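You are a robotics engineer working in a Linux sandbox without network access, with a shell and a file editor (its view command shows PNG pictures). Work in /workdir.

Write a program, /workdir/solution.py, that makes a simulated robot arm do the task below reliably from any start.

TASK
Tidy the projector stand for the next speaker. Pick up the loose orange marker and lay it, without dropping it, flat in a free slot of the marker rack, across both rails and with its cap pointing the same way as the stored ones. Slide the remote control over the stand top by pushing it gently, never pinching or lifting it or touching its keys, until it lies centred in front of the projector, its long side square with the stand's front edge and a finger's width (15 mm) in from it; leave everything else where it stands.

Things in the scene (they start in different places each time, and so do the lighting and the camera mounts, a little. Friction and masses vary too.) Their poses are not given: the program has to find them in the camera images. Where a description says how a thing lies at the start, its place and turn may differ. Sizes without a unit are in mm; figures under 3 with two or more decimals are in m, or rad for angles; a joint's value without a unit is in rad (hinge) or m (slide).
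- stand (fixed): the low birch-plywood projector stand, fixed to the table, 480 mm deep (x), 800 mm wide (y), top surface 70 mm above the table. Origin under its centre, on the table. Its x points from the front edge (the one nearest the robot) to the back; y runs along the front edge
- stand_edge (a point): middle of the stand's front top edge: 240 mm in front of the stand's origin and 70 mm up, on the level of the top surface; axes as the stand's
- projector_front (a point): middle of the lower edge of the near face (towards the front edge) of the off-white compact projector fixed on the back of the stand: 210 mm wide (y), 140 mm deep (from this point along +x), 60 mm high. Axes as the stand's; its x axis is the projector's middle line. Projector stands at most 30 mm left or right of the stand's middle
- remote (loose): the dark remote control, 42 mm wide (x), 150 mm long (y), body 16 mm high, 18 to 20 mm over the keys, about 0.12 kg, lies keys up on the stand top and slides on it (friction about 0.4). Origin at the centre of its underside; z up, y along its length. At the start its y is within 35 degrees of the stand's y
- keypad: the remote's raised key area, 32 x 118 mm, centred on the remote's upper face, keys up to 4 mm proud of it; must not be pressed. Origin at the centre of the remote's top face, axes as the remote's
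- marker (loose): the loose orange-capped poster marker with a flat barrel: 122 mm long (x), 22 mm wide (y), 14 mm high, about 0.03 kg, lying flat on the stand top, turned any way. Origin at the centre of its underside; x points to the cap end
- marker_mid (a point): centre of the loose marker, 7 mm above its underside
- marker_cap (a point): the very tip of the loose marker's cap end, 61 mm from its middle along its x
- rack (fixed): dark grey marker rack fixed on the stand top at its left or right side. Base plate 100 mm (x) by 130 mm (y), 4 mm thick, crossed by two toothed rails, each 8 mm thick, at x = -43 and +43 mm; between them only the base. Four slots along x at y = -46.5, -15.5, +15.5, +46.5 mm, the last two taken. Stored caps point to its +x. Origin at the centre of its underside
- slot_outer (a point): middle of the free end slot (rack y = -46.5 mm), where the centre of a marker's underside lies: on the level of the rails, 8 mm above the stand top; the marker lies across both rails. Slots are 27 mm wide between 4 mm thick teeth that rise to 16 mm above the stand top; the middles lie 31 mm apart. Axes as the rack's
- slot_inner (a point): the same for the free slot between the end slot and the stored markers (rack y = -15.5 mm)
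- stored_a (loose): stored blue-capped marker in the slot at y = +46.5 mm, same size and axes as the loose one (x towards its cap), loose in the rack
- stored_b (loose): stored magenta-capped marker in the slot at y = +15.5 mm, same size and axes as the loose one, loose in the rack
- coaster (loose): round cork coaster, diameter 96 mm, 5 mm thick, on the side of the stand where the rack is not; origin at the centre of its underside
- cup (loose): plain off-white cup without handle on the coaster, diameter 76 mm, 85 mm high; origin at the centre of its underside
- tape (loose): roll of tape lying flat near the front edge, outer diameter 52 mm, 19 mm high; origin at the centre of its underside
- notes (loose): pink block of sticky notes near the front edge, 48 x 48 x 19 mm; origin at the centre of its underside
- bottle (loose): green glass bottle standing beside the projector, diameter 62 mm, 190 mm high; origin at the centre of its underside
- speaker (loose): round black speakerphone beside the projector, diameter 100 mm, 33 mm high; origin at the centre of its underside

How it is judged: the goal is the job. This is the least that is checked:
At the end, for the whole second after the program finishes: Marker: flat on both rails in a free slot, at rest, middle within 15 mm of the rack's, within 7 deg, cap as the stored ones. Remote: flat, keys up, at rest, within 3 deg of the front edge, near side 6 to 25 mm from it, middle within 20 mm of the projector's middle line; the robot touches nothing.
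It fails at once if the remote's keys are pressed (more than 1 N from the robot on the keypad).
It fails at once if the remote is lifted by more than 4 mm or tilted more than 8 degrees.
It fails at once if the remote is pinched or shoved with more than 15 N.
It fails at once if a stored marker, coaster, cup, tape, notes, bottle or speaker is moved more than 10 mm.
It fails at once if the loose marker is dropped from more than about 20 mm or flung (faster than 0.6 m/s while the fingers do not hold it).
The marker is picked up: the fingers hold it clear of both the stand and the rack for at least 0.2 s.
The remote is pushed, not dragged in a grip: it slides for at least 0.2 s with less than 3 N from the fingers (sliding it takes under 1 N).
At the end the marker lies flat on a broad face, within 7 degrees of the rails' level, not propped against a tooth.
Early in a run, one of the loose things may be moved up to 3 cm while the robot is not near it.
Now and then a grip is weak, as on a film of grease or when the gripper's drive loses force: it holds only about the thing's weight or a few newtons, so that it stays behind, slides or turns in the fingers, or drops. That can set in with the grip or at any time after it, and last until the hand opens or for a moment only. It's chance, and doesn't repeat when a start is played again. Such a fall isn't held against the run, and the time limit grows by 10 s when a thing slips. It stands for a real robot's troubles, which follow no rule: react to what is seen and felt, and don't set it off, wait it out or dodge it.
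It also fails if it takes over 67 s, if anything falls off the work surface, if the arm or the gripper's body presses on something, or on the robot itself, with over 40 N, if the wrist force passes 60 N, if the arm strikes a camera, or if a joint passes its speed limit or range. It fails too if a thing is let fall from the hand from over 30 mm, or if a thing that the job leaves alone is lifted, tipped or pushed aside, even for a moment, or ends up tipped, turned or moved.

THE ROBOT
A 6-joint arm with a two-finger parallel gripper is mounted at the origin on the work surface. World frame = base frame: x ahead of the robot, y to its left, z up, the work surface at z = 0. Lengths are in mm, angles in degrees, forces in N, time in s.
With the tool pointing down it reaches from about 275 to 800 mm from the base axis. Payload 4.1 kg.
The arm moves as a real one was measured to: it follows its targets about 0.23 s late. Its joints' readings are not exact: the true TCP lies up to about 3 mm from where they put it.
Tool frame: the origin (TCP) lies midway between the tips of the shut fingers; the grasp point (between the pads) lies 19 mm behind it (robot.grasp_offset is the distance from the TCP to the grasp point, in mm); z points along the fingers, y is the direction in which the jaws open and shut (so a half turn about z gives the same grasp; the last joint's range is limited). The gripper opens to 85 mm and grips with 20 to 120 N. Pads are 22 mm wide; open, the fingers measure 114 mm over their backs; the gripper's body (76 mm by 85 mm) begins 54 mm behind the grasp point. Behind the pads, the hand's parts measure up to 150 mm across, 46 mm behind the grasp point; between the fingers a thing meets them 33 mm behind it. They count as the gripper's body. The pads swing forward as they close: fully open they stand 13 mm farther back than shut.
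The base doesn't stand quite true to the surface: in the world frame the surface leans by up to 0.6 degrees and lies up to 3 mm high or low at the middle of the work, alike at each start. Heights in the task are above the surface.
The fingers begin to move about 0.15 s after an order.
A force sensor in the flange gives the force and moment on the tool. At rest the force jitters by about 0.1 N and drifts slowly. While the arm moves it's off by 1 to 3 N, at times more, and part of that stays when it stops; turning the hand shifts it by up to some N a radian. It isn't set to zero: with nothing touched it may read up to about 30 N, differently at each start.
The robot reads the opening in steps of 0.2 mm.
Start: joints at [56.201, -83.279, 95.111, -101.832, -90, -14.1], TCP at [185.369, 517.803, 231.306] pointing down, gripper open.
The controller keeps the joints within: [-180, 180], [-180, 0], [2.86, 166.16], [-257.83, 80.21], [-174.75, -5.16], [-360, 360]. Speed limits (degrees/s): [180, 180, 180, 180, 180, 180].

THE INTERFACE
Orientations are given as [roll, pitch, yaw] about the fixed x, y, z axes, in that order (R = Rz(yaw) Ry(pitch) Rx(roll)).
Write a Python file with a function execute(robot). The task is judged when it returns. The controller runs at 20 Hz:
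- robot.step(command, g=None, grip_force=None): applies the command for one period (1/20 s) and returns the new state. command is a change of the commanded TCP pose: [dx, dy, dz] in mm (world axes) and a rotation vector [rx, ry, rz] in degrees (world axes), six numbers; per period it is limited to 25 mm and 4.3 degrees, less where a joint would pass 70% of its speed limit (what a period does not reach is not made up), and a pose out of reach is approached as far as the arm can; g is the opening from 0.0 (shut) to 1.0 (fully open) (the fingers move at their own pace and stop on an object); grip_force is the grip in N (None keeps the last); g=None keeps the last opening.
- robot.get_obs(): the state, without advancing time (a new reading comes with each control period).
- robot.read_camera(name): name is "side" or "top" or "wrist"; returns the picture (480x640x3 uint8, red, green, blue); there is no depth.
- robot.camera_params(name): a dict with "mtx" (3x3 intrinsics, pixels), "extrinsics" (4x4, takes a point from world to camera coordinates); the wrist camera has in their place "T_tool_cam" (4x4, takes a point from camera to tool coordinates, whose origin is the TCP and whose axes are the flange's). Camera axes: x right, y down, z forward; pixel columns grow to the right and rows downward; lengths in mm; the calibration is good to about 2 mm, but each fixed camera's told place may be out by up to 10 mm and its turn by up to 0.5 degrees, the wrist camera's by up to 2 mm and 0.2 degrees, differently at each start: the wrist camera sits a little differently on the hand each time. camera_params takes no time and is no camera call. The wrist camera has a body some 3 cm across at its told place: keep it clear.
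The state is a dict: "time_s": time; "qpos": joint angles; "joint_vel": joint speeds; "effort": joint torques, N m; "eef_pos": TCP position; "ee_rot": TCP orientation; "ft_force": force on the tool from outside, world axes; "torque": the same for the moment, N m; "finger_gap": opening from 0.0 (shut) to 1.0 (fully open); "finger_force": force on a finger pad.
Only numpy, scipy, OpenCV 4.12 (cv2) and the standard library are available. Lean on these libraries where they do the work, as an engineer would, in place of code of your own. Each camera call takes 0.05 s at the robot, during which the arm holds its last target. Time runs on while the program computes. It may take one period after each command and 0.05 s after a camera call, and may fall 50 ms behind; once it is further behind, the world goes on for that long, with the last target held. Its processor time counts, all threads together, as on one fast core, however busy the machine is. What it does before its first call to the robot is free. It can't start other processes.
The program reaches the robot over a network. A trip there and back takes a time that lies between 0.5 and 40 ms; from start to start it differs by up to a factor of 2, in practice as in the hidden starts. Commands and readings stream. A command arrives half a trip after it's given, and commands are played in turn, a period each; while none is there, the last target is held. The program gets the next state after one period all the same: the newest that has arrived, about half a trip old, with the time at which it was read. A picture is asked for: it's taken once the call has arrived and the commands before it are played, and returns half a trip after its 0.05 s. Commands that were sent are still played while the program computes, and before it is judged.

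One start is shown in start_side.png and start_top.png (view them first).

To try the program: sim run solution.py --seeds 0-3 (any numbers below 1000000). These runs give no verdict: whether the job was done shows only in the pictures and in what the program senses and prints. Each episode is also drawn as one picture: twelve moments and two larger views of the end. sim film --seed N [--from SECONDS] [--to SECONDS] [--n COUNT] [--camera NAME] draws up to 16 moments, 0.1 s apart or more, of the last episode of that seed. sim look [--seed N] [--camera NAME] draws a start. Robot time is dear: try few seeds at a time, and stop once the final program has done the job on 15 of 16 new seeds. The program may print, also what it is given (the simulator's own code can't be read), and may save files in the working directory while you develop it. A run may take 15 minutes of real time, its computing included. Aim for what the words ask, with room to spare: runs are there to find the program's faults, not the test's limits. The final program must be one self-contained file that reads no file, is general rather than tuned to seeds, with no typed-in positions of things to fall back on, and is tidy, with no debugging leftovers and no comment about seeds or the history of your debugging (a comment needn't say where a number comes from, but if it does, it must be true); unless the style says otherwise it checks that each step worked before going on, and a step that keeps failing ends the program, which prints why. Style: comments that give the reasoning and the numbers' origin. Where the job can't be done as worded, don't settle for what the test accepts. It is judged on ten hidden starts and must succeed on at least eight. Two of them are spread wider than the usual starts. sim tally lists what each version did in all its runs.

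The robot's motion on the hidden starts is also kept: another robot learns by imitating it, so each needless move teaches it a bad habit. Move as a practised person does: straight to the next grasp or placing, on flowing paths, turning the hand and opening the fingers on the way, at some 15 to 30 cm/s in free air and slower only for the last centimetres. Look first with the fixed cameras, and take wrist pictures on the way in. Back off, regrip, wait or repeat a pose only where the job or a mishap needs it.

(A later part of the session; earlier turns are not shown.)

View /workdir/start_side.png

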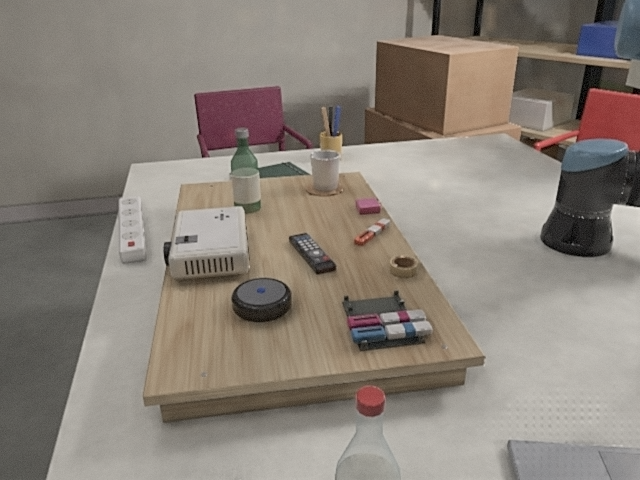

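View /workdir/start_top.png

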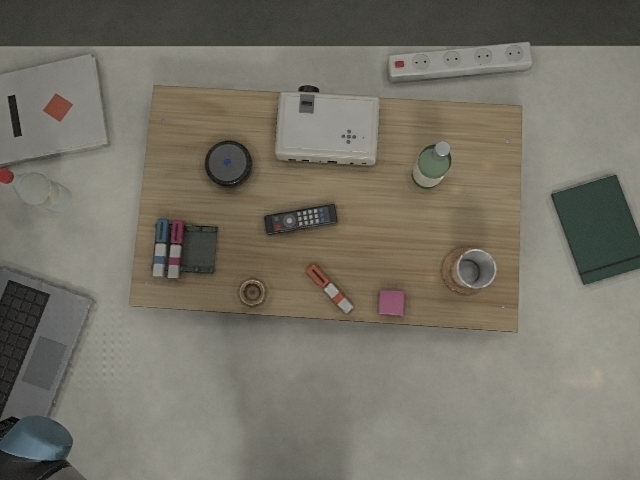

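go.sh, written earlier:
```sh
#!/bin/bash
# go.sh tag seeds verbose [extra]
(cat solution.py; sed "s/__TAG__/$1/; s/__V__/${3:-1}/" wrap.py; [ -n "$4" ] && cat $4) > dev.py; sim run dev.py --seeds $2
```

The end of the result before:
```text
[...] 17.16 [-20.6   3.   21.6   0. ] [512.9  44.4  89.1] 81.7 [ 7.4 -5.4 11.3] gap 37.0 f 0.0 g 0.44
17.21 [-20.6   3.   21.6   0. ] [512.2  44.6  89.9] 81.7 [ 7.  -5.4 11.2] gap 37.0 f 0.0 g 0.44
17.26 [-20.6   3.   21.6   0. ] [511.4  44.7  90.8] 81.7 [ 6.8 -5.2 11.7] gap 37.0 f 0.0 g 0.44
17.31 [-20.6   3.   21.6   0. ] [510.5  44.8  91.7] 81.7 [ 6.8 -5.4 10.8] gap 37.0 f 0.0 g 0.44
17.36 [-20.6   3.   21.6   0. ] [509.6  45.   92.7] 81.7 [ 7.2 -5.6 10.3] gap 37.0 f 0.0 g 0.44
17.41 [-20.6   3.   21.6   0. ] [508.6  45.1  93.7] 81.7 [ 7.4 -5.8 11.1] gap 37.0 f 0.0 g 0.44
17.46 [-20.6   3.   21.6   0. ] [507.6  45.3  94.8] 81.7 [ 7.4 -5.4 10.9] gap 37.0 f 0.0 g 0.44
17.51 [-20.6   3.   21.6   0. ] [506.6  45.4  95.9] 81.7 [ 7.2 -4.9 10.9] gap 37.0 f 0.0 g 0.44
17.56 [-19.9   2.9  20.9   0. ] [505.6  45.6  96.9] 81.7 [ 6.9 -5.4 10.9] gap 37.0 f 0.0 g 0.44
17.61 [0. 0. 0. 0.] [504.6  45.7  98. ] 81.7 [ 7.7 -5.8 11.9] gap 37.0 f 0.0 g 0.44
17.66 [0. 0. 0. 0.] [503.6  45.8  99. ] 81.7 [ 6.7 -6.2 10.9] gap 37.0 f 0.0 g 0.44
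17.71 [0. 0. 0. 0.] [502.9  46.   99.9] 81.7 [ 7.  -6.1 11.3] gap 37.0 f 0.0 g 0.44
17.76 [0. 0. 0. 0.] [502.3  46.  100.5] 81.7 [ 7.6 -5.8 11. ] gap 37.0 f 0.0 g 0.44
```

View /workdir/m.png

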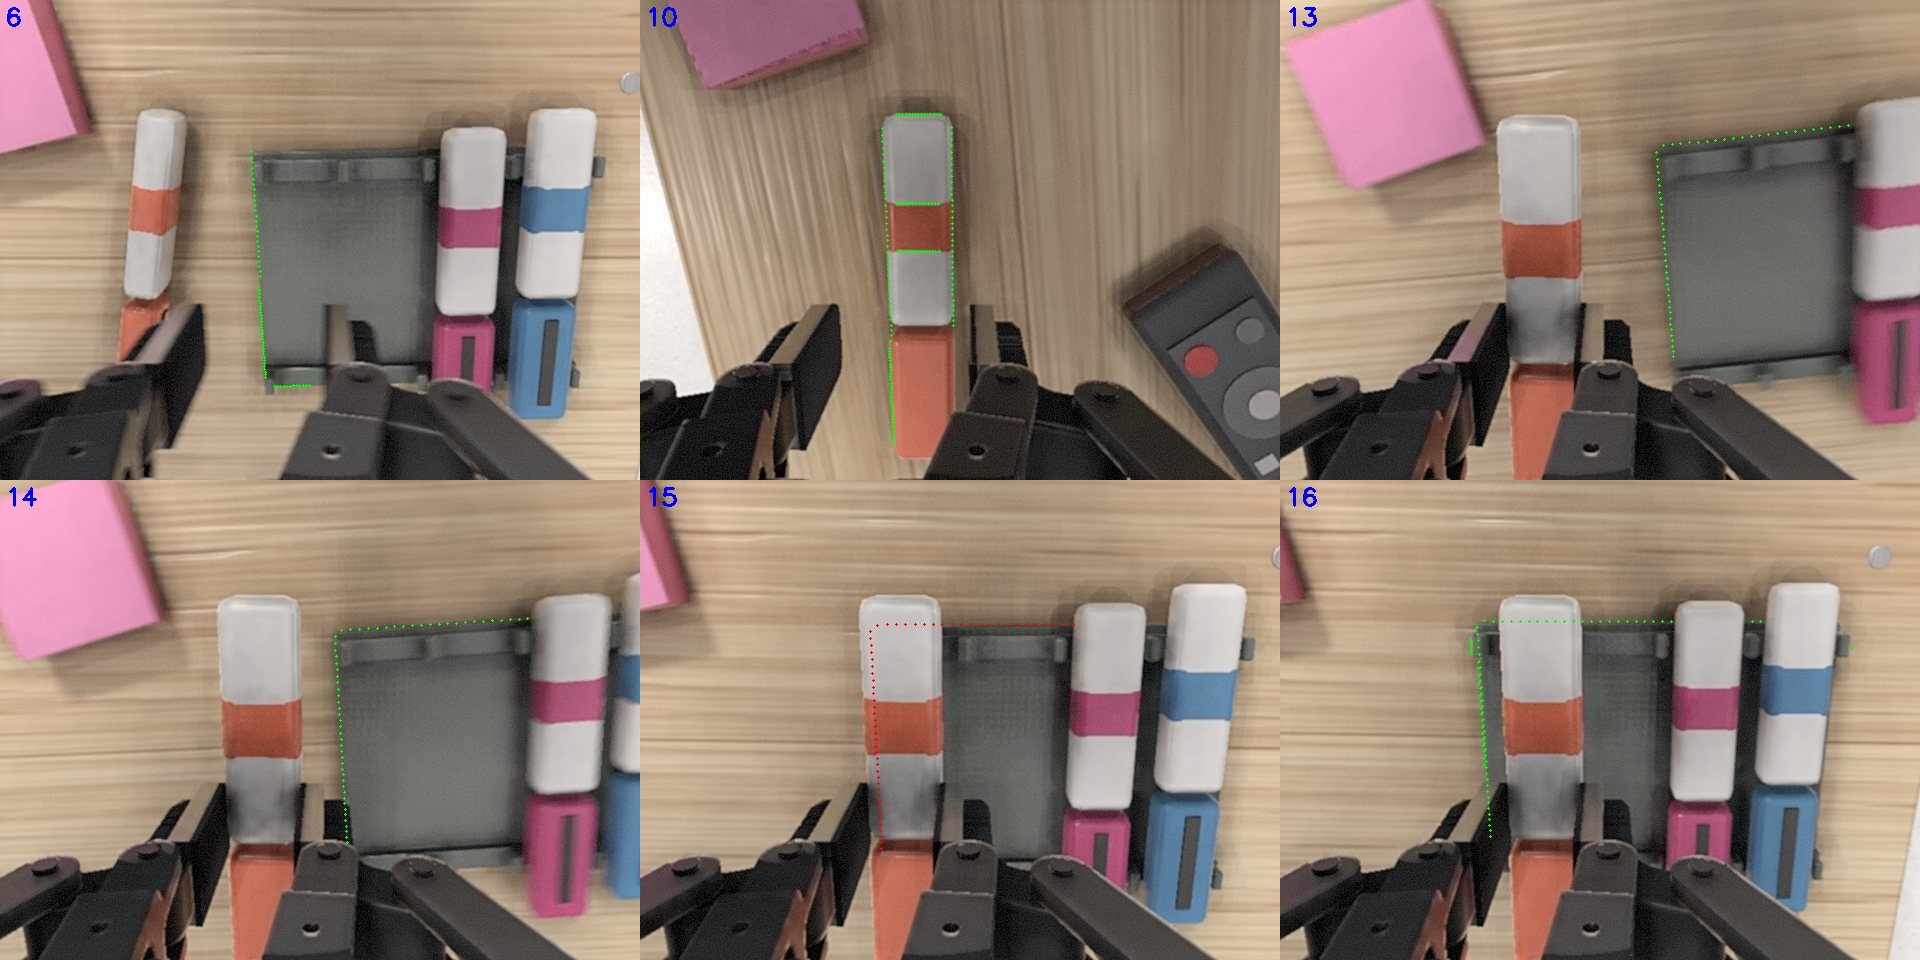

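```bash
cd /workdir; python3 - <<'E'
s=open('solution.py').read()
def rep(a,b):
    global s
    assert a in s,a
    s=s.replace(a,b)
rep("min(int(length / 3), 40)","min(int(length / 3), 100)")
rep("if len(new) < 20:","if len(new) < (12 if self.seen else 20):")
rep('"""Add a picture if at least 20 edge points, and most of them, agree with one pose."""','"""Add a picture if it shows enough edge points and most of them agree with one pose."""')
rep("PUSH_HEIGHT = 5.0 ","PUSH_HEIGHT = 6.0 ")
rep("(20, 20) if wary else (4, 35)","(20, CREEP) if wary else (4, 35)")
rep("self.lower(target, 25, 25, limit=6)","self.lower(target, 18)")
rep("self.lower(seated - [0, 0, 6, 0], 8 + self.droop, 12, TOUCH_FORCE)","self.lower(seated - [0, 0, 6, 0], 8 + self.droop)")
rep("def lower(self, target, slow_from, creep, limit):","def lower(self, target, slow_from):")
rep("if sink(arm, target, slow_from, creep, limit):","if sink(arm, target, slow_from, CREEP, TOUCH_FORCE):")
rep("TOUCH_FORCE = 4.0       # above the sensor's 1 to 3 N of error in motion\n","")
rep("def sink(","""CREEP = 12.0        # mm/s for feeling down; in trials the force peaked at 1 to 2 N per mm/s
TOUCH_FORCE = 4.0   # above the sensor's 1 to 3 N of error in motion


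def sink(""")
rep("""    across = track.rows[:, 1]  # on its narrow side, only one flank would fit the model
    both_flanks = min(np.sum(across > 8), np.sum(across < -8)) >= 8
    return track if both_flanks and abs""","""    # On its narrow side only one flank would fit, and other things have no orange band.
    across, on_band = track.rows[:, 1], track.rows[:, 7] == 0
    whole = min(np.sum(across > 8), np.sum(across < -8), np.sum(on_band)) >= 8
    return track if whole and abs""")
a=s.index("        Pushed level it would only slide.");b=s.index("    def lay(self")
s=s[:a]+'''        Pushed low or level it only slides. A fingertip that meets it near the top and rises as it
        goes rolls it over its far edge, past the 32 deg at which it falls by itself.
        """
        arm = self.arm
        self.release()
        # That takes the height to a millimetre, so the fingertips feel for the stand first.
        floor = np.r_[arm.command[:2], self.surface - 8, arm.command[3]]
        while not (arm.arrived(floor, 1) or sink(arm, floor, 30, CREEP, TOUCH_FORCE)):
            pass
        base = np.r_[floor[:2], arm.pose[2], floor[3]]
        side = np.sign(relative(base, compose(self.layout.stand, [100, 0, 0, 0]))[1])
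        # The pad meets the marker after 11.5 mm, 18.5 mm up its 22 mm side.
        self.move_to(compose(base, [0, 0, 14.5, 0]), within=0.7)
        for _ in range(6):
            arm.step(np.r_[rz(base[3]) @ [0, side * 5.5, 1.9], 0])
        self.move_to(compose(base, [0, side * 30, 40, 0]), within=3)

'''+s[b:]
a=s.index("    def move_to(");b=s.index("# ------------------------------------------------------------------------------------ remote")
s=s[:a]+'''    def move_to(self, target, within=15):
        deadline = self.arm.time + 5
        while not self.arm.arrived(target, within) and self.arm.time < deadline:
            self.arm.steer(target)


'''+s[b:]
open('solution.py','w').write(s)
E
./go.sh i 33 1 x4.py| grep -v "FRONT\|REMOTE"; ./go.sh i 34-35 0 x4.py
```

```text
seed 33: ran (33.06 s, 0.19 s of it while the program computed)
  peaks (forces smoothed over 0.04 s; joint_speed as a share of its limit): {'wrist_N': 24.61, 'joint_speed': 0.37}
  printed:
      t3.50 pic 1 MARKER True [486.8  19.4  65.7  96.2] 201 rel [  29.2    9.9 -107.7  172.6] v [  56.  -96. -109.  -29.]
      t3.87 pic 2 MARKER True [486.3  20.2  66.5  96.3] 422 rel [  4.2   2.2 -72.9 178.9] v [  22.  -32. -102.   -8.]
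      t5.08 pic 3 MARKER True [485.5  20.3  66.7  97.1] 166 rel [  -0.3   -0.9   -5.1 -179.2] v [-0. -0. -0.  0.]
    INJECT at 7.7083
      t7.76 pic 5 RACK True [ 526.2 -241.    69.8  -15.9] 179 rel [ -4.7  20.9 -48.9 175.3] v [ -24. -157.   -8.  -20.]
    8.4 s, marker: it slipped out of the fingers
      t8.78 pic 7 MARKER True [ 495.2 -277.4   76.   337.2] 53 rel [ 18.9   1.1 -53.3 172.4] v [-1.  0.  9.  0.]
      t9.48 pic 8 MARKER True [ 522.  -292.8   77.9  -15.4] 73 rel [-10.9   8.8 -95.7 179.8] v [-0.  0. 79.  0.]
      t9.48 pic 8 MARKER True [ 519.2 -255.6   83.4  -15. ] 82 rel [   1.6  -26.3  -90.2 -179.8] v [-0.  0. 79.  0.]
      t9.60 pic 9 MARKER True [ 518.6 -257.9   82.1  350.5] 87 rel [   1.5  -23.8  -98.9 -174.3] v [ 0.  2. 41.  0.]
      t10.17 pic 10 MARKER True [ 517.7 -257.9   87.2  349.7] 199 rel [   1.1   -5.4  -68.8 -179.6] v [   7.   37. -109.    9.]
      lowered to 4.4 over expected held [  0.2   0.  -26.8 180. ] droop 0.0
    18.7 s, marker: it stood on its narrow side
      t18.73 pic 11 MARKER True [509.1  23.4  62.5  96.7] 198 rel [  -0.6   -9.3  -43.6 -179.7] v [-15.  -2.   6.  -0.]
      t19.95 pic 12 MARKER True [508.6  22.7  66.5  97.1] 167 rel [   0.7   -0.7   -5.3 -179.6] v [-0.  0. -0. -0.]
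      t22.62 pic 14 RACK True [ 526.2 -241.1   69.9  -15.9] 185 rel [ -3.   21.7 -48.8 175.2] v [ -28. -156.   -8.  -20.]
      t23.02 pic 15 RACK True [ 526.1 -240.3   70.3  -15.7] 274 rel [ -0.7 -28.1 -45.4 179.5] v [-18. -90.  -8.  -4.]
      t23.28 pic 16 RACK True [ 526.1 -240.1   70.3  -15.6] 314 rel [   0.7  -43.3  -40.4 -179.9] v [ -6. -26. -42.  -0.]
      lowered to -1.3 over expected held [  0.7  -0.4  -5.3 180. ] droop 0.0
      t24.90 pic 17 MARKER True [ 514.  -285.8   76.3  -15.9] 237 rel [ -0.    0.3 -17.7 179.8] v [  1.  -1. 101.  -0.]
      laid off [ 0.7 -0.7 -2.1 -0.2] min pad force 0.0
    The remote lies 15.0 mm from the edge, 0.1 mm off the middle line and -0.3 deg out of square.
    d/run_i_1631.pkl
seed 33 drawn, picture: /workdir/pics/film_32_33.png
1 run
seed 34: ran (31.84 s, 0.41 s of it while the program computed)
  peaks (forces smoothed over 0.04 s; joint_speed as a share of its limit): {'wrist_N': 28.76, 'joint_speed': 0.4}
  printed:
    INJECT at 6.6083
    7.2 s, marker: it slipped out of the fingers
      lowered to -5.5 over expected held [  0.1   0.   -5.2 180. ] droop 0.0
    18.7 s, marker: it stood on its narrow side
      lowered to 6.7 over expected held [  0.3   0.1  -5.3 180. ] droop 7.3
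      laid off [ 0.6 -0.1  1.4  0.1] min pad force 0.0
    The remote lies 15.8 mm from the edge, 0.3 mm off the middle line and -0.0 deg out of square.
    d/run_i_3680.pkl
seed 35: ran (16.12 s, 0.13 s of it while the program computed)
  peaks (forces smoothed over 0.04 s; joint_speed as a share of its limit): {'wrist_N': 4.9, 'joint_speed': 0.4}
  printed:
    INJECT at 6.4667
    7.0 s, marker: it slipped out of the fingers
    The remote lies 15.5 mm from the edge, 0.3 mm off the middle line and 0.1 deg out of square.
    d/run_i_370.pkl
seed 34 drawn, picture: /workdir/pics/film_34_34.png
seed 35 drawn, picture: /workdir/pics/film_34_35.png
2 run
```

```bash
cd /workdir; python3 - <<'E'
import pickle,numpy as np,cv2
out=[]
for f in('d/run_i_1631.pkl','d/run_i_3680.pkl','d/run_i_370.pkl'):
    L=pickle.load(open(f,'rb')); k=[i for i,p in enumerate(L['pics']) if p[0]=='top'][-1]
    out.append(np.vstack([L['pics'][k-1][1],L['end'][0]])[...,::-1])
    print([(round(o['time_s'],2),round(o['finger_force'],1),round(o['finger_gap']*85,1),round(o['eef_pos'][2])) for c,o,g in L['steps'] if g==0 and 19<o['finger_gap']*85<22.5 and o['finger_force']<20])
cv2.imwrite('m.png',np.hstack(out))
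E
```

View /workdir/m.png

```bash
cd /workdir; sed -n '/^class Layout/,$p' solution.py; awk 'length>100' solution.py | wc -l
```

```text
[(8.28, 0.0, 19.7, 115)]
[(7.12, 0.0, 19.7, 107), (20.86, 11.7, 21.6, 121), (20.91, 2.4, 21.7, 123), (20.96, 1.7, 21.9, 124)]
[]
```

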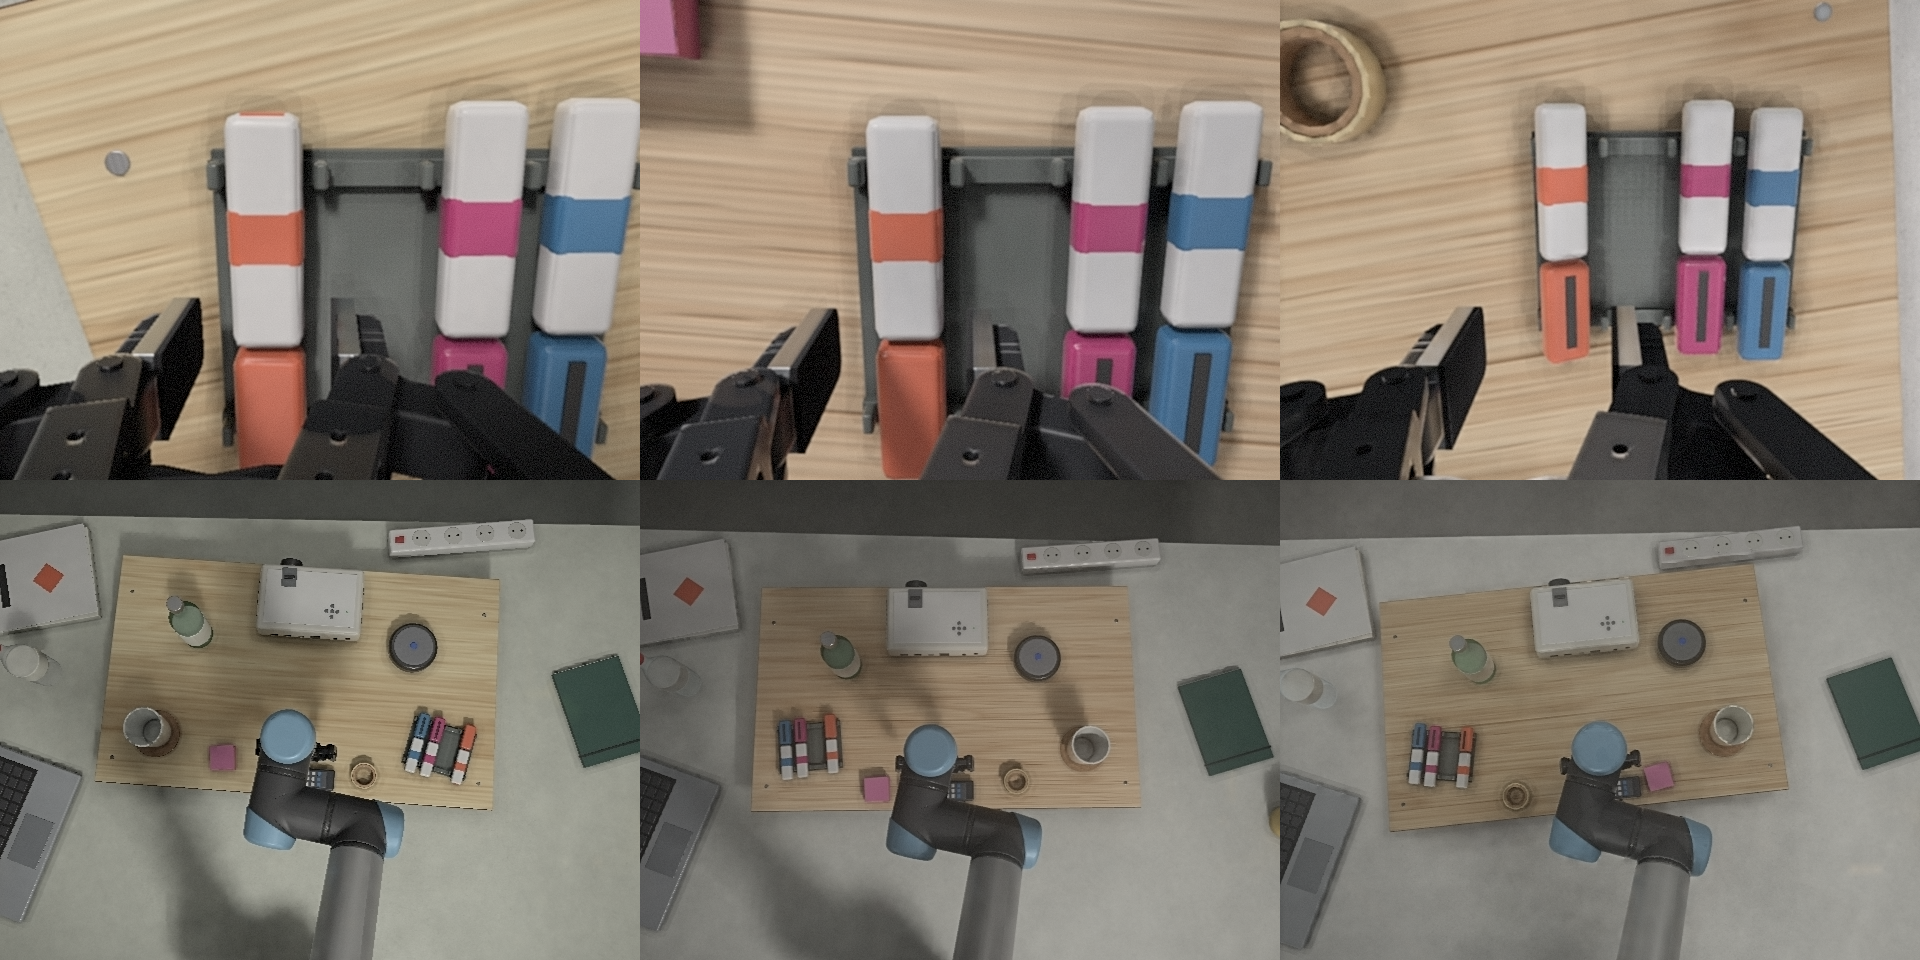

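```text
class Layout:
    """The scene as the top camera sees it. `shift` takes its poses to where the wrist camera,
    which guides the hand, would see them."""

    # What to look for: model, middle and half size of the area in the stand's frame, turns,
    # cell size, and the least score (well below the lowest seen for the real thing).
    SEARCHES = {
        "marker": (MARKER, (150, 0), (160, 400), range(0, 360, 12), 4, 0.5),
        "remote": (REMOTE, (150, 0), (140, 180), range(-54, 55, 6), 3, 0.62),
        "rack": (RACK, (130, 0), (100, 350), range(-36, 37, 6), 4, 0.55),
        "projector": (PROJECTOR, (320, 0), (50, 50), [0], 2, 0.7),
        "notes": (NOTES, (60, 0), (60, 200), range(0, 90, 10), 3, 1.25),
        "tape": (TAPE, (60, 0), (60, 200), [0], 1.5, 0.65),
        "speaker": (SPEAKER, (310, 0), (90, 320), [0], 3, 0.7),
        "bottle": (BOTTLE, (310, 0), (90, 320), [0], 4, 0.15)}

    def __init__(self, view):
        wood = cv2.morphologyEx(np.uint8(view.maps["wood"] > 0.5), cv2.MORPH_OPEN, np.ones((3, 3)))
        contours, _ = cv2.findContours(wood, cv2.RETR_EXTERNAL, cv2.CHAIN_APPROX_NONE)
        to_plane = np.linalg.inv(view.homography(np.array([0, 0, STAND_TOP, 0])))
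        outline = cv2.perspectiveTransform(np.float32(max(contours, key=cv2.contourArea)), to_plane)
        centre, _, angle = cv2.minAreaRect(outline)
        middle = np.array([*centre, STAND_TOP, (angle + 45) % 90 - 45])
        # With its height left free, the stand's known size corrects the camera's scale.
        stand = Track(STAND, compose(middle, [-240, 0, 0, 0]), 15, tolerance=3)
        if not stand.add(view):
            raise Failure("the stand's outline was not found")
        self.stand = stand.pose
        self.shift = np.array([0, 0, STAND_TOP - self.stand[2], 0])

    def locate(self, view, name):
        """The named thing's pose in the top camera's terms, or None."""
        model, middle, reach, turns, cell, least = self.SEARCHES[name]
        score, pose = search(view, model, compose(self.stand, [*middle, 0, 0]), reach, turns, cell)
        if score < least:
            return None
        track = Track(model, pose, 0.1, tolerance=1.5)
        if model.parts:
            track.add(view, reaches=(4, 3))
        return track.pose

    def require(self, view, name):
        pose = self.locate(view, name)
        if pose is None:
            raise Failure(f"the top camera does not see the {name}")
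        return pose


# --------------------------------------------------------------------------------------- arm

class Arm:
    """Smooth motion towards targets that may change at any moment, and the cameras."""

    SPEED, ACCELERATION = 280.0, 600.0
    MM_PER_DEGREE = 3.8  # caps turning at 74 deg/s, below the controller's 86
    WEIGHTS = np.array([1, 1, 0, MM_PER_DEGREE])

    def __init__(self, robot):
        self.robot = robot
        self.cameras = {name: robot.camera_params(name) for name in ("top", "wrist")}
        self.state = robot.get_obs()
        self.history = deque([self.state], maxlen=12)
        self.command = self.pose_in(self.state)
        self.velocity = np.zeros(4)
        self.opening = FULL_OPENING

    @staticmethod
    def pose_in(state):
        return np.r_[state["eef_pos"], state["ee_rot"][2]]

    @property
    def pose(self):
        return self.pose_in(self.state)

    @property
    def gap(self):
        return self.state["finger_gap"] * FULL_OPENING

    @property
    def time(self):
        return self.state["time_s"]

    def step(self, change=(0, 0, 0, 0)):
        self.state = self.robot.step([*change[:3], 0, 0, change[3]],
                                     g=self.opening / FULL_OPENING, grip_force=GRIP_FORCE)
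        self.history.append(self.state)
        self.command = self.command + change
        self.velocity = np.asarray(change, float) / PERIOD

    def error(self, target, start=None):
        """The way to `target`, turning the shorter way unless the last joint would run out."""
        start = self.command if start is None else start
        error = target - start
        error[3] = wrap(error[3])
        if abs(start[3] + error[3]) > 290:
            error[3] -= 360 * np.sign(start[3])
        return error

    def distance(self, target, start=None):
        """The way left to `target`, sideways and turning; by default from the commanded pose."""
        return np.linalg.norm(self.error(target, start) * self.WEIGHTS)

    def arrived(self, target, within):
        """Whether the arm itself, which lags its commands, has come to `target`."""
        error = relative(target, self.pose)
        return np.linalg.norm(error[:3]) < within and abs(error[3]) < within / 2

    def braking_speed(self, distance):
        lost = self.ACCELERATION * PERIOD
        return min(np.sqrt(1.4 * self.ACCELERATION * distance + lost ** 2 / 4) - lost / 2,
                   distance / PERIOD)

    def steer(self, target, height=None, speed=SPEED, sink=150.0):
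        """One period on the straight way to `target`, or to `height` above the same place."""
        error = self.error(target) * self.WEIGHTS
        distance = np.linalg.norm(error)
        wish = error / max(distance, 1e-9) * min(speed, self.braking_speed(distance))
        now = self.velocity * self.WEIGHTS
        most = self.ACCELERATION * PERIOD
        level = now + (wish - now) * min(1, most / max(np.linalg.norm(wish - now), 1e-9))
        rise = (target[2] if height is None else height) - self.command[2]
        vertical = np.sign(rise) * min(self.braking_speed(abs(rise)), 180 if rise > 0 else sink)
        vertical = np.clip(vertical, self.velocity[2] - most, self.velocity[2] + most)
        self.step(PERIOD * np.array([*level[:2], vertical, level[3] / self.MM_PER_DEGREE]))

    def travel(self, target, clear, slope=0.5, top=np.inf):
        """One period of an arc that keeps above `clear`: up first, sideways as the height allows,
        and down along a funnel of the given slope that ends above `target`."""
        height = min(clear + slope * self.distance(target), top)
        freedom = ramp(self.command[2], clear - 18, clear - 4)
        self.steer(target, height, speed=self.SPEED * freedom ** 2)

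    def halt(self):
        """Stop where the arm really is, taking back what it has not yet followed."""
        self.step(np.r_[(self.pose - self.command)[:3].clip(-14, 14), 0])
        self.velocity = np.zeros(4)

    def force(self):
        return np.asarray(self.state["ft_force"], float)

    def recent_force(self):
        """The sensor's zero drifts as the arm moves, so contact is judged against this."""
        return np.median([state["ft_force"] for state in self.history], axis=0)

    def look_from_top(self):
        image = self.robot.read_camera("top")
        camera = self.cameras["top"]
        return View(image, np.array(camera["mtx"]), np.array(camera["extrinsics"]))

    def look(self):
        """A wrist picture, placed where the hand was when it was exposed."""
        asked = self.time
        image = self.robot.read_camera("wrist")
        self.state = self.robot.get_obs()
        # Measured on moving passes: exposed 8 ms after the last state, 50 to 60 ms before this one.
        exposed = np.clip(asked + 0.008, self.time - 0.06, self.time - 0.05)
        self.history.append(self.state)
        times = [state["time_s"] for state in self.history]
        poses = np.array([self.pose_in(state) for state in self.history])
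        poses[:, 3] = np.unwrap(poses[:, 3], period=360)
        before, hand, after = np.array(
            [np.interp(exposed + np.array([-0.02, 0, 0.02]), times, column)
             for column in poses.T]).T
        tool = np.eye(4)
        angles = [*self.history[-2]["ee_rot"][:2], hand[3]]
        tool[:3, :3] = Rotation.from_euler("xyz", angles, degrees=True).as_matrix()
        tool[:3, 3] = hand[:3]
        camera = self.cameras["wrist"]
        view = View(image, np.array(camera["mtx"]), np.linalg.inv(tool @ camera["T_tool_cam"]))
        view.hand, view.velocity = hand, (after - before) / 0.04
        # Pad, finger and linkage hide a part of the picture; these boxes cover them in it.
        inner, back = self.gap / 2, pad_retreat(self.gap)
        for solid in (box(-14, 11, inner - 2, inner + 9, back - 1, back + 40),
                      box(-12, 9, inner + 5, inner + 17, back + 15, back + 50),
                      box(-20, 13, inner - 3, inner + 18, back + 42, 80),
                      box(-20, 12, inner + 10, 75, back + 42, 80),
                      box(-20, 15, 0, inner + 10, 74, 80)):
            for side in (1, -1):
                view.cover(view.blind, hand, solid * [1, side, 1])
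        return view


CREEP = 12.0        # mm/s for feeling down; in trials the force peaked at 1 to 2 N per mm/s
TOUCH_FORCE = 4.0   # above the sensor's 1 to 3 N of error in motion


def sink(arm, target, slow_from, creep, limit):
    """One period down to `target`, at `creep` mm/s over the last `slow_from` mm.
    Stops and returns True if the hand is pushed up by more than `limit` N."""
    left = max(arm.command[2] - target[2] - slow_from, 0)
    zero = arm.recent_force()
    arm.steer(target, sink=min(creep + 2 * left + left ** 2 / 4, 130))
    touched = arm.force()[2] - zero[2] > limit
    if touched:
        arm.halt()
    return touched


def approach(arm, track, goal, look_height, top, wary=False):
    """Bring the hand to `goal()` beside a thing, refining the thing's track on the way in.

    The fingertips stay `look_height` above the stand until the thing has been seen, and no higher
    than `top`. If `wary`, they feel their way down from the height of the things around, and
    stop at whatever they meet. Raises Mishap.
    """
    # One picture as the thing comes into view, and one as the hand is nearly in line: by then
    # it moves slowly, and all of the thing shows between or ahead of the fingers.
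    marks = [] if track.seen else [45, 10]
    misses, deadline = 0, arm.time + 12
    while marks or not arm.arrived(goal(), 2.5):
        target = goal()
        if arm.time > deadline:
            raise Failure("the arm does not reach its target")
        astride = arm.command[2] < target[2] + 10  # already down: small corrections stay down
        if marks or arm.distance(target) > (12 if astride else 3):
            # Once the thing is seen the commands may go lower: the arm is 25 mm behind them.
            tips = 35 if not marks else look_height - 20 * track.seen
            level = track.pose[2] - pad_retreat(arm.opening)
            arm.travel(target, level + tips, top=level + top)
        elif sink(arm, target, *((20, CREEP) if wary else (4, 35)), limit=6):
            if arm.pose[2] > target[2] + (22 if wary else 7):
                raise Mishap("a finger landed on something")
            arm.step([0, 0, 3, 0])  # clear of what it touched, even as shutting swings the pads
            return
        if marks and arm.distance(target, arm.pose) < marks[0]:
            if track.find(arm.look(), 55, 24) or len(marks) > 1:
                marks.pop(0)
            elif (misses := misses + 1) > 3:
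                raise Mishap("the wrist camera does not see it")


# ------------------------------------------------------------------------------------ marker

PICK_OPENING = 37.0     # 8 mm on either side of the barrel, yet slim beside neighbours
TIP_HEIGHT = 5.0        # fingertips above the marker's underside: covers the camera's height error
CARRY_HEIGHT = 42.0     # marker's underside above the stand; nothing on the way is over 23 mm high
SLOT = np.array([0, -46.5, 8, 0])  # the end slot has no neighbour, so both fingers have room


def band_in(view):
    """Column, row and size in pixels of the held marker's orange band, or None."""
    window = np.zeros_like(view.blind)
    view.cover(window, view.hand, box(3, 50, -13, 13, -4, 10))
    count, _, stats, centres = cv2.connectedComponentsWithStats(
        window & (view.maps["orange"] > 0.5))
    if count < 2:
        return None
    largest = 1 + stats[1:, cv2.CC_STAT_AREA].argmax()
    return np.r_[centres[largest], np.sqrt(stats[largest, cv2.CC_STAT_AREA])]


def lying_flat(view, pose):
    """The marker's track if it lies near `pose`, at that height, with a broad face up."""
    track = Track(MARKER, pose, 3, tolerance=0.8)
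    if not (track.add(view, reaches=(25, 5)) or track.find(view, 25, 8)):
        return None
    # On its narrow side only one flank would fit, and other things have no orange band.
    across, on_band = track.rows[:, 1], track.rows[:, 7] == 0
    whole = min(np.sum(across > 8), np.sum(across < -8), np.sum(on_band)) >= 8
    return track if whole and abs(track.pose[2] - pose[2]) < 5.5 else None


def lies_in(view, slot):
    """Between the teeth the marker has about 3 mm of play each way, or 4 deg."""
    track = lying_flat(view, slot)
    return track is not None and np.all(np.abs(relative(slot, track.pose)[[0, 1, 3]]) < [10, 4, 4.5])


class MarkerJob:
    """Pick up the marker and lay it in the rack, starting over after a slip or a miss."""

    def __init__(self, arm, layout, view):
        self.arm, self.layout = arm, layout
        self.top_rack = layout.require(view, "rack")
        self.marker = Track(MARKER, layout.require(view, "marker") + layout.shift, 4)
        self.home = None     # where the marker first lay: level, and known to be free
        self.fallen = False  # after a fall it may be propped up on something
        self.rack = None     # the rack's pose, once the wrist camera has seen it
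        self.held = None     # the marker's pose in the hand
        self.band = None     # its band in the wrist picture when it was gripped
        self.droop = 0.0     # how much lower than `held` says a part of it may have slipped

    @property
    def surface(self):
        return STAND_TOP if self.home is None else self.home[2]

    def run(self):
        for attempts_left in (4, 3, 2, 1, 0):
            try:
                self.pick()
                self.lay(self.carry())
                return
            except Mishap as mishap:
                print(f"{self.arm.time:.1f} s, marker: {mishap}")
            if attempts_left and not self.find_again():
                return
        raise Failure("the marker could not be racked in five attempts")

    def grasp_pose(self):
        """Grip at the middle, so the weight cannot turn the marker, with the camera over the
        barrel. At the rack the camera then faces the front edge, as it must for pushing."""
        pose = compose(self.marker.pose, [0, 0, TIP_HEIGHT, 180])
        if self.home is not None:  # the height of a tilted marker cannot be trusted
            pose[2] = self.surface + TIP_HEIGHT
        return pose

    def hand_for(self, marker):
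        return compose(marker, invert(self.held))

    def pick(self):
        arm = self.arm
        arm.opening = PICK_OPENING
        # From 70 mm up both of the marker's ends are in view; their distance gives the height.
< truncated lines 314-440 >
...s narrow side, towards the free middle.

        Pushed low or level it only slides. A fingertip that meets it near the top and rises as it
        goes rolls it over its far edge, past the 32 deg at which it falls by itself.
        """
        arm = self.arm
        self.release()
        # That takes the height to a millimetre, so the fingertips feel for the stand first.
        floor = np.r_[arm.command[:2], self.surface - 8, arm.command[3]]
        while not (arm.arrived(floor, 1) or sink(arm, floor, 30, CREEP, TOUCH_FORCE)):
            pass
        base = np.r_[floor[:2], arm.pose[2], floor[3]]
        side = np.sign(relative(base, compose(self.layout.stand, [100, 0, 0, 0]))[1])
        # The pad meets the marker after 11.5 mm, 18.5 mm up its 22 mm side.
        self.move_to(compose(base, [0, 0, 14.5, 0]), within=0.7)
        for _ in range(6):
            arm.step(np.r_[rz(base[3]) @ [0, side * 5.5, 1.9], 0])
        self.move_to(compose(base, [0, side * 30, 40, 0]), within=3)

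    def lay(self, slot):
        arm = self.arm
        seated = self.hand_for(slot)
        # Feel for the rails from 2 mm above where they were seen to 6 mm below.
        self.lower(seated - [0, 0, 6, 0], 8 + self.droop)
        if arm.pose[2] > seated[2] + 5 + self.droop:  # the teeth stand 8 mm above the rails
            self.put_back()
            raise Mishap("it met something above the rails")
        self.release()
        # Check on the way up, which leads on to the remote.
        above = arm.command + [0, 0, 60, 0]
        while arm.command[2] < above[2] - 25:
            arm.steer(above)
        if not lies_in(arm.look(), slot):
            self.fallen = True
            raise Mishap("it does not lie true in the slot")

    def find_again(self):
        """Look under the fingers, then from higher up, and only then with the top camera.
        Returns whether the marker needs picking up: it may have fallen true into a free slot."""
        arm = self.arm
        self.release()
        below = np.r_[arm.pose[:2], self.surface, arm.pose[3] + 180]
        self.marker = lying_flat(arm.look(), below) if self.home is not None else None
        if self.marker is not None:
            self.fallen = False
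            return True
        self.move_to(np.r_[arm.command[:2], self.surface + 120, arm.command[3]])
        view = arm.look()
        if self.rack is not None and any(lies_in(view, compose(self.rack, SLOT + [0, y, 0, 0]))
                                         for y in (0, 31)):
            return False
        score, pose = search(view, MARKER, below * [1, 1, 1, 0], (150, 150), range(0, 360, 10), 4)
        if score < 0.55:
            # 130 mm in front of the stand the arm is out of the top camera's way.
            aside = compose(self.layout.stand, [-130, 0, 0, 0])
            self.move_to(np.r_[aside[:2], arm.command[2:]])
            pose = self.layout.require(arm.look_from_top(), "marker") + self.layout.shift
        pose[2] = self.surface
        self.marker = Track(MARKER, pose, 6, tolerance=1.2)
        return True

    def move_to(self, target, within=15):
        deadline = self.arm.time + 5
        while not self.arm.arrived(target, within) and self.arm.time < deadline:
            self.arm.steer(target)


# ------------------------------------------------------------------------------------ remote

EDGE_GAP = 15.0
PUSH_SPEED = 100.0
CONTACT = 32.0      # hand to the remote's middle when touching: half a pad plus half the remote
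STANDOFF = 8.0      # room between fingers and remote while coming down
PUSH_HEIGHT = 6.0   # fingertips above the stand: low on the 16 mm side, far from the keys
SKEW = 28.0         # in trials the pads did not slide along the remote at this angle
TURN_RATE = 0.8     # deg per mm; in trials the remote followed this within about 1 deg
MARGIN = 5.0        # room kept from other things: about twice the top camera's relative error
OUTLINES = {
    "tape": disc(26), "speaker": disc(50), "bottle": disc(31),
    "notes": 24 * disc(1) / np.abs(disc(1)).max(axis=1, keepdims=True),
    "projector": np.c_[np.zeros(22), np.linspace(-105, 105, 22)]}


def room_around(pose, half_size, points):
    """Least distance from a rectangle centred on `pose` to `points`; negative if they overlap."""
    if not len(points):
        return np.inf
    beyond = np.abs((points - pose[:2]) @ rz(pose[3])[:2, :2]) - half_size
    return (np.hypot(*beyond.clip(min=0).T) + beyond.max(axis=1).clip(max=0)).min()


def push_step(pose, length, lead):
    """The remote's next pose on its way to the origin, in the goal's frame (it travels to -x).

    Two spread fingers carry the remote along like a flat blade as long as it moves within SKEW
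    of square to them and turns by no more than TURN_RATE. The course aims at the middle line
    `lead` mm before the goal; the remote is turned only as far as that course needs.
    """
    def within(value, middle, limit):
        return min(max(value, middle - limit), middle + limit)

    x, y, z, yaw = pose
    course = within(np.degrees(np.arctan2(y, max(x - lead, 15))), 0, 75)
    spare = 0.8 * TURN_RATE * max(x - 15, 0)  # be square 15 mm before the goal
    yaw = within(within(course - within(course, 0, SKEW), 0, spare), yaw, TURN_RATE * length)
    course = np.radians(within(course, yaw, SKEW))
    return np.array([x - length * np.cos(course), y - length * np.sin(course), z, yaw])


def plan_push(start, points):
    """Play the push through, in the goal's frame, and return (lead, sideways shift of the goal).

    The straightest way that keeps MARGIN from `points` wins. The goal is shifted only if the
    tape or the notes stand too close to it, and no more than needed.
    """
    best = -np.inf, None
    for shift in (0, -2, 2, -4, 4, -6, 6, -9, 9, -12, 12):
        goal = np.array([0, shift, 0, 0])
        if room_around(goal, (21, 75), points) < MARGIN:
            continue
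        for lead in (40, 65, 90, 120):
            pose, room = start - goal, np.inf
            while pose[0] > 0:
                pose = push_step(pose, 5, lead)
                room = min(room, room_around(pose + goal, (21, 75), points))
            if abs(pose[1]) > 3 or abs(pose[3]) > 0.5:
                continue
            if room >= MARGIN:
                return lead, shift
            best = max(best, (room, (lead, shift)))
    if best[0] < 1:
        raise Failure("there is no way to push the remote to its place without hitting something")
    return best[1]


def plan_stance(remote, points):
    """The opening, and the hand's pose in the remote's frame, for coming down behind it.

    Wide, centred fingers steer best; they are narrowed or moved along only to clear `points`.
    """
    best = -np.inf, None
    for opening, along in itertools.product((FULL_OPENING, 68, 50), (0, -12, 12)):
        stance = np.array([CONTACT + STANDOFF, along, PUSH_HEIGHT - pad_retreat(opening), 180])
        hand = compose(remote, stance)
        # Half sizes of the fingers, the linkage and, if lower than the projector, the body.
        parts = [(14, opening / 2 + 15), (20, opening / 2 + 5), (9, 75)]
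        if stance[2] + 73 < 60 + MARGIN:
            parts.append((38, 43))
        room = min(room_around(hand, half_size, points) for half_size in parts)
        if room >= MARGIN:
            return opening, stance
        if room > best[0]:
            best = room, (opening, stance)
    return best[1]


class RemoteJob:
    """Push the remote from behind with the sides of both open fingers, watching it all the way."""

    def __init__(self, arm, layout, view):
        self.arm, self.layout = arm, layout
        self.top = {name: layout.require(view, name) for name in ("remote", "projector")}
        self.survey(view, ("tape", "notes", "speaker", "bottle"))
        middle = relative(layout.stand, self.top["projector"])[1]
        self.top["projector"][3] = layout.stand[3]
        self.top_goal = compose(layout.stand, [EDGE_GAP + 21, middle, 0, 0])
        self.goal = None

    def survey(self, view, names):
        """Update the named things; one that the arm hides keeps its last known place."""
        for name in names:
            pose = self.layout.locate(view, name)
            if pose is not None and np.hypot(*(pose - self.top.get(name, pose))[:2]) < 45:
                self.top[name] = pose

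    def outlines(self, *names):
        """Points around the named things, in the goal's frame."""
        poses = {name: relative(self.top_goal, self.top[name]) for name in names if name in self.top}
        return np.vstack([np.zeros((0, 2))] + [OUTLINES[name] @ rz(pose[3])[:2, :2].T + pose[:2]
                                               for name, pose in poses.items()])

    def run(self, surface):
        # Things may have been moved since the first look.
        self.survey(self.arm.look_from_top(), ("remote", "tape", "notes"))
        remote = self.top["remote"] + self.layout.shift
        remote[2] = surface
        for _ in range(3):
            remote = self.get_behind(remote)
            lead, shift = plan_push(relative(self.goal, remote), self.outlines("tape", "notes"))
            remote = self.push(remote, lead, shift)
            remote = self.leave(remote)
            off = relative(self.goal, remote) - [0, shift, 0, 0]
            report = (f"{EDGE_GAP + off[0]:.1f} mm from the edge, {off[1] + shift:.1f} mm off the "
                      f"middle line and {off[3]:.1f} deg out of square")
            if np.all(np.abs(off[[0, 1, 3]]) < [5, 7, 1.8]):
                print(f"The remote lies {report}.")
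                return
            if off[0] < 3:  # pushing from behind can only bring it nearer to the edge
                break
        raise Failure(f"the remote lies {report}")

    def get_behind(self, remote):
        arm, layout = self.arm, self.layout
        track = Track(REMOTE, remote, 3)
        expected = relative(self.top_goal, self.top["remote"]) if self.goal is None \
            else relative(self.goal, remote)
        arm.opening, stance = plan_stance(expected, self.outlines("projector", "speaker", "bottle"))

        def stance_pose():
            # Keep to the front until nearly abreast: the bottle stands beside the projector.
            target = compose(track.pose, stance)
            back, across = (target - arm.command)[:2] @ rz(layout.stand[3])[:2, :2]
            lag = np.clip(0.6 * (abs(across) - 50), 0, max(back, 0))
            return target - np.r_[rz(layout.stand[3])[:, 0] * lag, 0]

        # 60 mm up, both of the remote's ends are in view.
        approach(arm, track, stance_pose, look_height=60, top=80)
        if self.goal is None:
            # The goal is best known relative to the remote, which both cameras have seen;
            # if they disagree, it has been moved since and the rack's shift has to do.
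            shift = (track.pose - self.top["remote"]) * [1, 1, 1, 0]
            agree = np.hypot(*(shift - layout.shift)[:2]) < 12
            self.goal = self.top_goal + (shift if agree else layout.shift)
            self.goal[2] = track.pose[2]
        return track.pose

    def watch(self, remote_in_hand):
        """Measure the remote and, once it is in view, the stand's edge. None if it is not seen."""
        view = self.arm.look()
        edge = Track(FRONT_EDGE, compose(self.goal, [-EDGE_GAP - 21, 0, 0, 0]), 0.1)
        if edge.add(view, reaches=(20, 5)) and len(edge.rows) > 30:
            self.goal = compose(edge.pose, [EDGE_GAP + 21, relative(edge.pose, self.goal)[1], 0, 0])
        expected = compose(view.hand, remote_in_hand(view.hand))
        expected[2] = self.goal[2]
        track = Track(REMOTE, expected, 0.3)
        seen = track.add(view, reaches=(25, 5)) or track.find(view, 30, 16)
        return view.hand, track.pose if seen else None

    def push(self, remote, lead, shift):
        arm = self.arm
        # Where the remote sits against the fingers. The path is steered for this point, ahead
        # of the lagging arm, and the pictures keep it true.
        seat = relative(arm.command, remote)
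        seat[[0, 3]] = CONTACT, 180
        # A picture every 50 mm, and one near the end, when the stand's edge has come into view.
        gone, misses, marks = 0.0, 0, list(np.arange(4, relative(self.goal, remote)[0] - 20, 50))
        while True:
            goal = compose(self.goal, [0, shift, 0, 0])
            here = relative(goal, compose(arm.command, seat))
            if here[0] < 0.3:
                break
            # Meet the remote at 35 mm/s and ease off at the end, so that it never slides ahead.
            speed = min(35 + 5 * max(gone - STANDOFF - 2, 0), PUSH_SPEED, 15 + 4 * here[0])
            length = min(speed * PERIOD, here[0])
            there = compose(here, [-length, 0, 0, 0]) if gone < STANDOFF \
                else push_step(here, length, lead)
            zero = arm.recent_force()
            arm.step(arm.error(compose(compose(goal, there), invert(seat))) * [1, 1, 0, 1])
            gone += length
            if np.hypot(*(arm.force() - zero)[:2]) > 7:  # sliding takes under 1 N
                arm.halt()
                raise Failure("the remote is blocked")
            if marks and there[0] < marks[-1]:
                marks.pop()
                hand, seen = self.watch(lambda hand: seat)
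                misses = 0 if seen is not None else misses + 1
                if misses > 1:
                    raise Failure("the remote is no longer seen in front of the fingers")
                if seen is not None:
                    now = relative(hand, seen)
                    seat[1] = now[1]
                    if abs(wrap(now[3] - 180)) < 1 and now[0] < CONTACT + 4:  # on both fingers
                        seat[0] = now[0]
        deadline = arm.time + 0.5
        while not arm.arrived(arm.command, 1.0) and arm.time < deadline:
            arm.step()
        return compose(arm.command, seat)

    def leave(self, remote):
        """Draw the fingers back and up, and return the remote's pose as seen from there."""
        arm = self.arm
        start = arm.command
        while arm.command[2] < start[2] + 59.9:
            # The fingers part from the remote before they rise, so as not to lift its side.
            parted = np.hypot(*(arm.command - start)[:2]) > 2.5
            arm.steer(compose(start, [-12, 0, 60 * parted, 0]))
        _, seen = self.watch(lambda hand: relative(hand, remote))
        if seen is None:
            raise Failure("the remote is not seen after the push")
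        return seen


def execute(robot):
    arm = Arm(robot)
    try:
        view = arm.look_from_top()
        layout = Layout(view)
        marker_job, remote_job = MarkerJob(arm, layout, view), RemoteJob(arm, layout, view)
        marker_job.run()
        remote_job.run(marker_job.surface)
    except Failure as failure:
        print(f"Stopped at {arm.time:.1f} s: {failure}.")
2
```

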